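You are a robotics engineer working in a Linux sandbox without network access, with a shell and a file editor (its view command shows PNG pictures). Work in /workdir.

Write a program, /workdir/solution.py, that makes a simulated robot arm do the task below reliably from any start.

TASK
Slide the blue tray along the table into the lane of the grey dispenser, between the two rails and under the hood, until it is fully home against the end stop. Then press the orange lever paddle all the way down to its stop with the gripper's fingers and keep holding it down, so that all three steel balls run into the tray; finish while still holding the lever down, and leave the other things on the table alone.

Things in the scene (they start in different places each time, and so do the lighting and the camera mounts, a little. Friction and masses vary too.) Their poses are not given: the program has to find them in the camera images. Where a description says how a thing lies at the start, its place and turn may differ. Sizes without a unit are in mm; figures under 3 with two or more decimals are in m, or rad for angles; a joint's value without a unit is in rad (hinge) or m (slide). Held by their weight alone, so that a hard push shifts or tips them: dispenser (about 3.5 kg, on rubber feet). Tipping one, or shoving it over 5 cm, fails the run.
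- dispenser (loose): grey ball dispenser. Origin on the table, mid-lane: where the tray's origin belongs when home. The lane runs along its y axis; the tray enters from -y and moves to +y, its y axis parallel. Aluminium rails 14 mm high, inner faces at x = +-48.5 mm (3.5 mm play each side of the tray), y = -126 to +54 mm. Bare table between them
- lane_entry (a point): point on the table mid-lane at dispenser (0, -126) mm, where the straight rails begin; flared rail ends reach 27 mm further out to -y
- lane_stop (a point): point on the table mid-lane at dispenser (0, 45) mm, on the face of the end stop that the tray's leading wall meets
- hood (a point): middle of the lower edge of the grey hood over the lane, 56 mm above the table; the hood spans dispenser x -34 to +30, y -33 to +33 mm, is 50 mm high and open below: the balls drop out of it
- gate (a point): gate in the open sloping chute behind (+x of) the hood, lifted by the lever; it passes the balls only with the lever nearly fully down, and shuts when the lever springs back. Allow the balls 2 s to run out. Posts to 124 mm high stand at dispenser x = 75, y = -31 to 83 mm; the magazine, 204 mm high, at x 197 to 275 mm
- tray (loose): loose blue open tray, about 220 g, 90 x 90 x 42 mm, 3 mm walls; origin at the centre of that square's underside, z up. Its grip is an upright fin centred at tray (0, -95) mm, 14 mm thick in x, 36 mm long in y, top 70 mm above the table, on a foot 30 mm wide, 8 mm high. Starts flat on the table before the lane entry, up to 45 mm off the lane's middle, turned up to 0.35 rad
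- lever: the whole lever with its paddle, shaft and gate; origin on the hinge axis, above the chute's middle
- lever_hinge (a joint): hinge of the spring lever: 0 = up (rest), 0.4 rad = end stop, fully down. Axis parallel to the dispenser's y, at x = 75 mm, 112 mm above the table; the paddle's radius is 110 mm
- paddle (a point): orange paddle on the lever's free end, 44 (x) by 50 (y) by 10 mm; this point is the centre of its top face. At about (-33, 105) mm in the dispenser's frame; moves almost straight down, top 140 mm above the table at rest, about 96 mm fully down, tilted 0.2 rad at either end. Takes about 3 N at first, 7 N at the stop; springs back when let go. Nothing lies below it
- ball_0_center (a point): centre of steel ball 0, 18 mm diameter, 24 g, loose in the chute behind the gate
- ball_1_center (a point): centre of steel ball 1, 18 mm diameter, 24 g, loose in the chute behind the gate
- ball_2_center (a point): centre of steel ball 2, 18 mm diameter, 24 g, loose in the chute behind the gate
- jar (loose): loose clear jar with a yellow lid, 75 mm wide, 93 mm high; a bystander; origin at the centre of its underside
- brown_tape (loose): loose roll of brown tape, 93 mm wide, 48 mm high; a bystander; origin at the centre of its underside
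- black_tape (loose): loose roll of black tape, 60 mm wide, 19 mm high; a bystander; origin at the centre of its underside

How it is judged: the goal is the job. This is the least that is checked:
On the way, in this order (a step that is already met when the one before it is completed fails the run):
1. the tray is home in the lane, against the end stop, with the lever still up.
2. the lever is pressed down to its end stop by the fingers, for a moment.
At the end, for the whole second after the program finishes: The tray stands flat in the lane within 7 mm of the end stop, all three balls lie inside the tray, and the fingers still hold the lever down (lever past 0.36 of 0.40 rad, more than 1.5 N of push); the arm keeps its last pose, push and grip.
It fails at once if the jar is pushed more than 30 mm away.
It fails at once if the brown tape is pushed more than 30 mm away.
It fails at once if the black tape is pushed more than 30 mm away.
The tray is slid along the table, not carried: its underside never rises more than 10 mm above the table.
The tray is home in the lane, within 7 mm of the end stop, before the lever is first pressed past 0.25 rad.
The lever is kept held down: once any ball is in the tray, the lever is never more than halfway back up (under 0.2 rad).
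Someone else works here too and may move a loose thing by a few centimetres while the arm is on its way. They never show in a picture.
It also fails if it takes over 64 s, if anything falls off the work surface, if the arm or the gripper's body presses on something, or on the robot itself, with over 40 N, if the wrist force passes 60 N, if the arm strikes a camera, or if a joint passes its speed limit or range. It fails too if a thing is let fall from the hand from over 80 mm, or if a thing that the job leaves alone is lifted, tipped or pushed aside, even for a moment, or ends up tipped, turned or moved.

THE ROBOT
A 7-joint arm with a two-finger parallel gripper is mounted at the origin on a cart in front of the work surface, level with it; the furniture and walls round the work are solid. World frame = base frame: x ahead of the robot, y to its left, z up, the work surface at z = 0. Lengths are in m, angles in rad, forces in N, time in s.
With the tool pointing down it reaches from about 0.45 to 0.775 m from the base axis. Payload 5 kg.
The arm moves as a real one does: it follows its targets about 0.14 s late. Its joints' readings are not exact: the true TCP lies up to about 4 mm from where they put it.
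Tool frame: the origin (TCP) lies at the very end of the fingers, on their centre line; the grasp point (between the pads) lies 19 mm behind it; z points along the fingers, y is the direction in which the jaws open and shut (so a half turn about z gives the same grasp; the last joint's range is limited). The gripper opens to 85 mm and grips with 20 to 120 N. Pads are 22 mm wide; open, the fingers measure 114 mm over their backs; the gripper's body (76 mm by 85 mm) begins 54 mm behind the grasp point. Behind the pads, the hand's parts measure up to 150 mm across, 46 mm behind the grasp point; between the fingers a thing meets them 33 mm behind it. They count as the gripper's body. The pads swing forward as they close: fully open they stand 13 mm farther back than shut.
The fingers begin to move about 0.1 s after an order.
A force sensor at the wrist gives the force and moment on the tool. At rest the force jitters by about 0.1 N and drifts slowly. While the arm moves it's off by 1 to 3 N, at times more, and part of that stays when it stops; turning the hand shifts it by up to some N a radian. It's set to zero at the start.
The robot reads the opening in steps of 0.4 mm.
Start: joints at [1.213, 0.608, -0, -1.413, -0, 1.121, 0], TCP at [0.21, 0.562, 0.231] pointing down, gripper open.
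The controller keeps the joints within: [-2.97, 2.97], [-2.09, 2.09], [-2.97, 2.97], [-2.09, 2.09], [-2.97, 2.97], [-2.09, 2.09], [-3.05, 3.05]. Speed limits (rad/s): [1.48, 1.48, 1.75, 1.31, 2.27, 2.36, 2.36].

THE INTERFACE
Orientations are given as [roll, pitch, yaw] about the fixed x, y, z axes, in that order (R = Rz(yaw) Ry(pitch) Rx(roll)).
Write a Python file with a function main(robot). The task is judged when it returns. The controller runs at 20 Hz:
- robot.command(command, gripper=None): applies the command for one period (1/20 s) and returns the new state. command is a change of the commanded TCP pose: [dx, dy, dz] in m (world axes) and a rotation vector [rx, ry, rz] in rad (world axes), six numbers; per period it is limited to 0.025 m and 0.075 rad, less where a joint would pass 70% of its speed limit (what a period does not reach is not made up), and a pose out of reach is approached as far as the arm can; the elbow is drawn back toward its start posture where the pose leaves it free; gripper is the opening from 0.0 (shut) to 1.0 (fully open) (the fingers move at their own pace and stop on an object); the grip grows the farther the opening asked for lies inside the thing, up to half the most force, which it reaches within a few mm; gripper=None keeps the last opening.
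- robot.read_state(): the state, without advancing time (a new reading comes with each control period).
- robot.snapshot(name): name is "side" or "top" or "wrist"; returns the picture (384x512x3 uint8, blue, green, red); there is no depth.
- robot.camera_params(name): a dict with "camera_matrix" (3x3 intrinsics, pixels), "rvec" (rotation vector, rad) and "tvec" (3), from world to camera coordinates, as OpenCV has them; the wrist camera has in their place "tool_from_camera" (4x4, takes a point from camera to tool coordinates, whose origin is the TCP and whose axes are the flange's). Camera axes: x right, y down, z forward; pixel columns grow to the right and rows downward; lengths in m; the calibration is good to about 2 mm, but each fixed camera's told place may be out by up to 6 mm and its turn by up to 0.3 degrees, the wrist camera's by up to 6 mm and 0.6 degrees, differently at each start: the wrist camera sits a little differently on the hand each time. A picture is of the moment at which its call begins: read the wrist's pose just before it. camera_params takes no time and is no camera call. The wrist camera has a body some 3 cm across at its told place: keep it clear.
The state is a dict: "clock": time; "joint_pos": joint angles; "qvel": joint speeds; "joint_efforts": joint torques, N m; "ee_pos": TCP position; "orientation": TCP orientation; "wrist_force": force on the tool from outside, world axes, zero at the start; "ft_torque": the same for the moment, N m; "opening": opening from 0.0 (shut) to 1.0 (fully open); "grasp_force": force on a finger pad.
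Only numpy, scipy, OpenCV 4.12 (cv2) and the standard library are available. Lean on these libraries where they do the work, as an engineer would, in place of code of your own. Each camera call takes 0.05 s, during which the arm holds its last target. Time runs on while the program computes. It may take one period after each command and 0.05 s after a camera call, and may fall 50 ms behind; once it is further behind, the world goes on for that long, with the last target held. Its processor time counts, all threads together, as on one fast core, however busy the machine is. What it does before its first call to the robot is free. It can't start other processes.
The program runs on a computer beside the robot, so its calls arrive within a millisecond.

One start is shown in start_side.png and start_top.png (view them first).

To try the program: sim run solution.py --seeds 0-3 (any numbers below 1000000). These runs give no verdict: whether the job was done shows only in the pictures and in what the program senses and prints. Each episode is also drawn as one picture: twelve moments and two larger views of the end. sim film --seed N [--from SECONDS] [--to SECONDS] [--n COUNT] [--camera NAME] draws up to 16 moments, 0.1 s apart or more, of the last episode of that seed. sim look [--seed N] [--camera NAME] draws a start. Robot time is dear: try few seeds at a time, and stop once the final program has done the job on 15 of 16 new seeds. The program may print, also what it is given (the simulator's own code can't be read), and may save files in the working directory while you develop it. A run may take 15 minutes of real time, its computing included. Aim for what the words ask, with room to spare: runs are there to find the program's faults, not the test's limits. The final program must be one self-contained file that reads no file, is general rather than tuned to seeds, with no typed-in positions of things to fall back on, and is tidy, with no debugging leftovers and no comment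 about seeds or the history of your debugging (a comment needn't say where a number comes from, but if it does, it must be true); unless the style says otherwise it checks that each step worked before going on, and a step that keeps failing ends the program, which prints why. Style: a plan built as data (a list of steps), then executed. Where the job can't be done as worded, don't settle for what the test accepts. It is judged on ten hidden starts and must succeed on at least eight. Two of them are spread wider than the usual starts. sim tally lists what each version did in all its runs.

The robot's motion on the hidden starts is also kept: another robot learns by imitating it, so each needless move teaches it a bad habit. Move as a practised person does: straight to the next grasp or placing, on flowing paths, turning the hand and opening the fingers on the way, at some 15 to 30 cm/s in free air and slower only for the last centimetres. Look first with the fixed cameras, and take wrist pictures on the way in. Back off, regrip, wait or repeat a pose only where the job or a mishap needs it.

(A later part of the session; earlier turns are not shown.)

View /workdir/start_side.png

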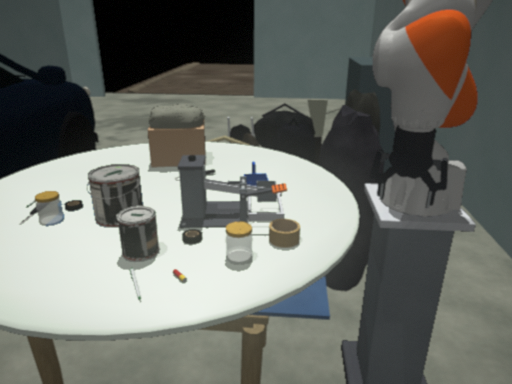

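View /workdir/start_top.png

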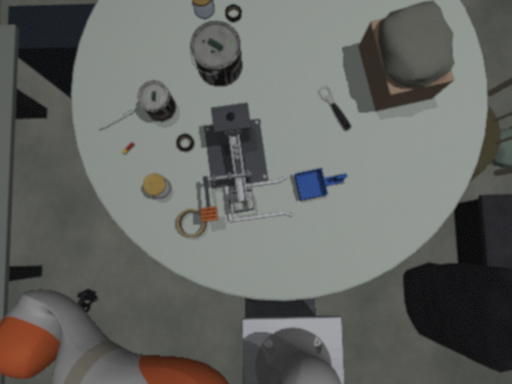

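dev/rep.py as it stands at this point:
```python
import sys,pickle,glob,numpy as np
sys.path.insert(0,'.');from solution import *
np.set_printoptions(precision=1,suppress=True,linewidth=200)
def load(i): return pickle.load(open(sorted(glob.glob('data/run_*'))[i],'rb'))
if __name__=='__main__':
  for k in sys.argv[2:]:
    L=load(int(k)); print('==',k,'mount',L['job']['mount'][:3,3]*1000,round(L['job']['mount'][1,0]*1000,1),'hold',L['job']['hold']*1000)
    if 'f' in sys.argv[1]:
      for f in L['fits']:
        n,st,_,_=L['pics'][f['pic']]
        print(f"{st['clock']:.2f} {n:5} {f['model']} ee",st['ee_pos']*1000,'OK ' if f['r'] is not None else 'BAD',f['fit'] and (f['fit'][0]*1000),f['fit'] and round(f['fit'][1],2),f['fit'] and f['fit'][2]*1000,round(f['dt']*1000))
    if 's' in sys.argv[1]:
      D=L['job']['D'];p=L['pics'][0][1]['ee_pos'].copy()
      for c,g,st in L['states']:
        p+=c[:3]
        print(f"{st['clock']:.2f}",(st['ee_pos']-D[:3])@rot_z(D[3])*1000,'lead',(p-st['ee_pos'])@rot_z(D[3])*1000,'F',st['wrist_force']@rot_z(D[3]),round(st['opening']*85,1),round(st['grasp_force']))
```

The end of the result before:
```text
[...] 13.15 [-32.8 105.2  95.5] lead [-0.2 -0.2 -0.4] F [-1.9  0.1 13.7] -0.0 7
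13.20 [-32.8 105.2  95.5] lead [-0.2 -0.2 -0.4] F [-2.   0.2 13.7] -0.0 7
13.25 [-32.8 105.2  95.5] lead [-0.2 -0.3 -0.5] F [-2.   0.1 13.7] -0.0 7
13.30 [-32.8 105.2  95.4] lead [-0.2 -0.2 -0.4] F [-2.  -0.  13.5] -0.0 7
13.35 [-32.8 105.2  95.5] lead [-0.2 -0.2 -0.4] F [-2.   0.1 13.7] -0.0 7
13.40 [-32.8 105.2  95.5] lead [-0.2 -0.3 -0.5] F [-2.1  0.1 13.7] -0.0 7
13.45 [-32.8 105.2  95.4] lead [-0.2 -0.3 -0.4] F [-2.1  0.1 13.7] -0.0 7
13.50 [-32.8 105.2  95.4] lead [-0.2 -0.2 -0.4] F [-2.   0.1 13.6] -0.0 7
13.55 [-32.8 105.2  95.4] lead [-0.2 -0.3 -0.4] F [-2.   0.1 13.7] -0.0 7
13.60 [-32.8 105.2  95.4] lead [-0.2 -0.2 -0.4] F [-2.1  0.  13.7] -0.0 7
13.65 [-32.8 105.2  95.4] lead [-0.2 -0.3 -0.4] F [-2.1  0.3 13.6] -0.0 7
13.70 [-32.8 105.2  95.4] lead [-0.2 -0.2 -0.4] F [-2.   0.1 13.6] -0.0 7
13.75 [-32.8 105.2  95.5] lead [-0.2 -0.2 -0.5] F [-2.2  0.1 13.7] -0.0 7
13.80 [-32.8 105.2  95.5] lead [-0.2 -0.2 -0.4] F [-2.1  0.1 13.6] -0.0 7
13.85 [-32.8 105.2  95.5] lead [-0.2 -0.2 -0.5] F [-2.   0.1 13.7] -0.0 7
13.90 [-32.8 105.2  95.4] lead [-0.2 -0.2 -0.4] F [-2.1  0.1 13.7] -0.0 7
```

View /workdir/pics/film_5_0.png

```bash
cd /workdir; cat > dev/show.py <<'E'
import sys;sys.path.insert(0,'dev');from rep import *
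L=load(int(sys.argv[1])); sel=sys.argv[2]; ims=[]
for f in L['fits']:
    n,st,im,_=L['pics'][f['pic']]
    if f['model'] not in sel or f['fit'] is None or (n=='top' and 'p' not in sel): continue
    v=View(im,np.eye(3),np.eye(4),4,0); v.matrix=f['M']; v.hidden=f['hid']; I=cv2.resize(im,None,fx=2,fy=2,interpolation=cv2.INTER_CUBIC)
    p,_,_=outline(v,DISPENSER if f['model']=='D' else TRAY,f['fit'][0])
    for u in v.project(place(f['fit'][0],p)): cv2.circle(I,tuple(np.round(((u+.5)*2-.5)*8).astype(int)),8,(0,0,255),-1,cv2.LINE_AA,3)
    cv2.putText(I,f"{st['clock']:.2f} {f['fit'][1]:.2f}",(10,30),0,1,(0,255,255),2); ims.append(I)
if 'e' in sel: ims+=[cv2.resize(p[2],None,fx=2,fy=2) for p in L['pics'][-3:]]
while len(ims)%2: ims.append(ims[0]*0)
cv2.imwrite('a.png',np.vstack([np.hstack(ims[i:i+2]) for i in range(0,len(ims),2)]))
E
python3 dev/show.py -1 De
```

View /workdir/a.png

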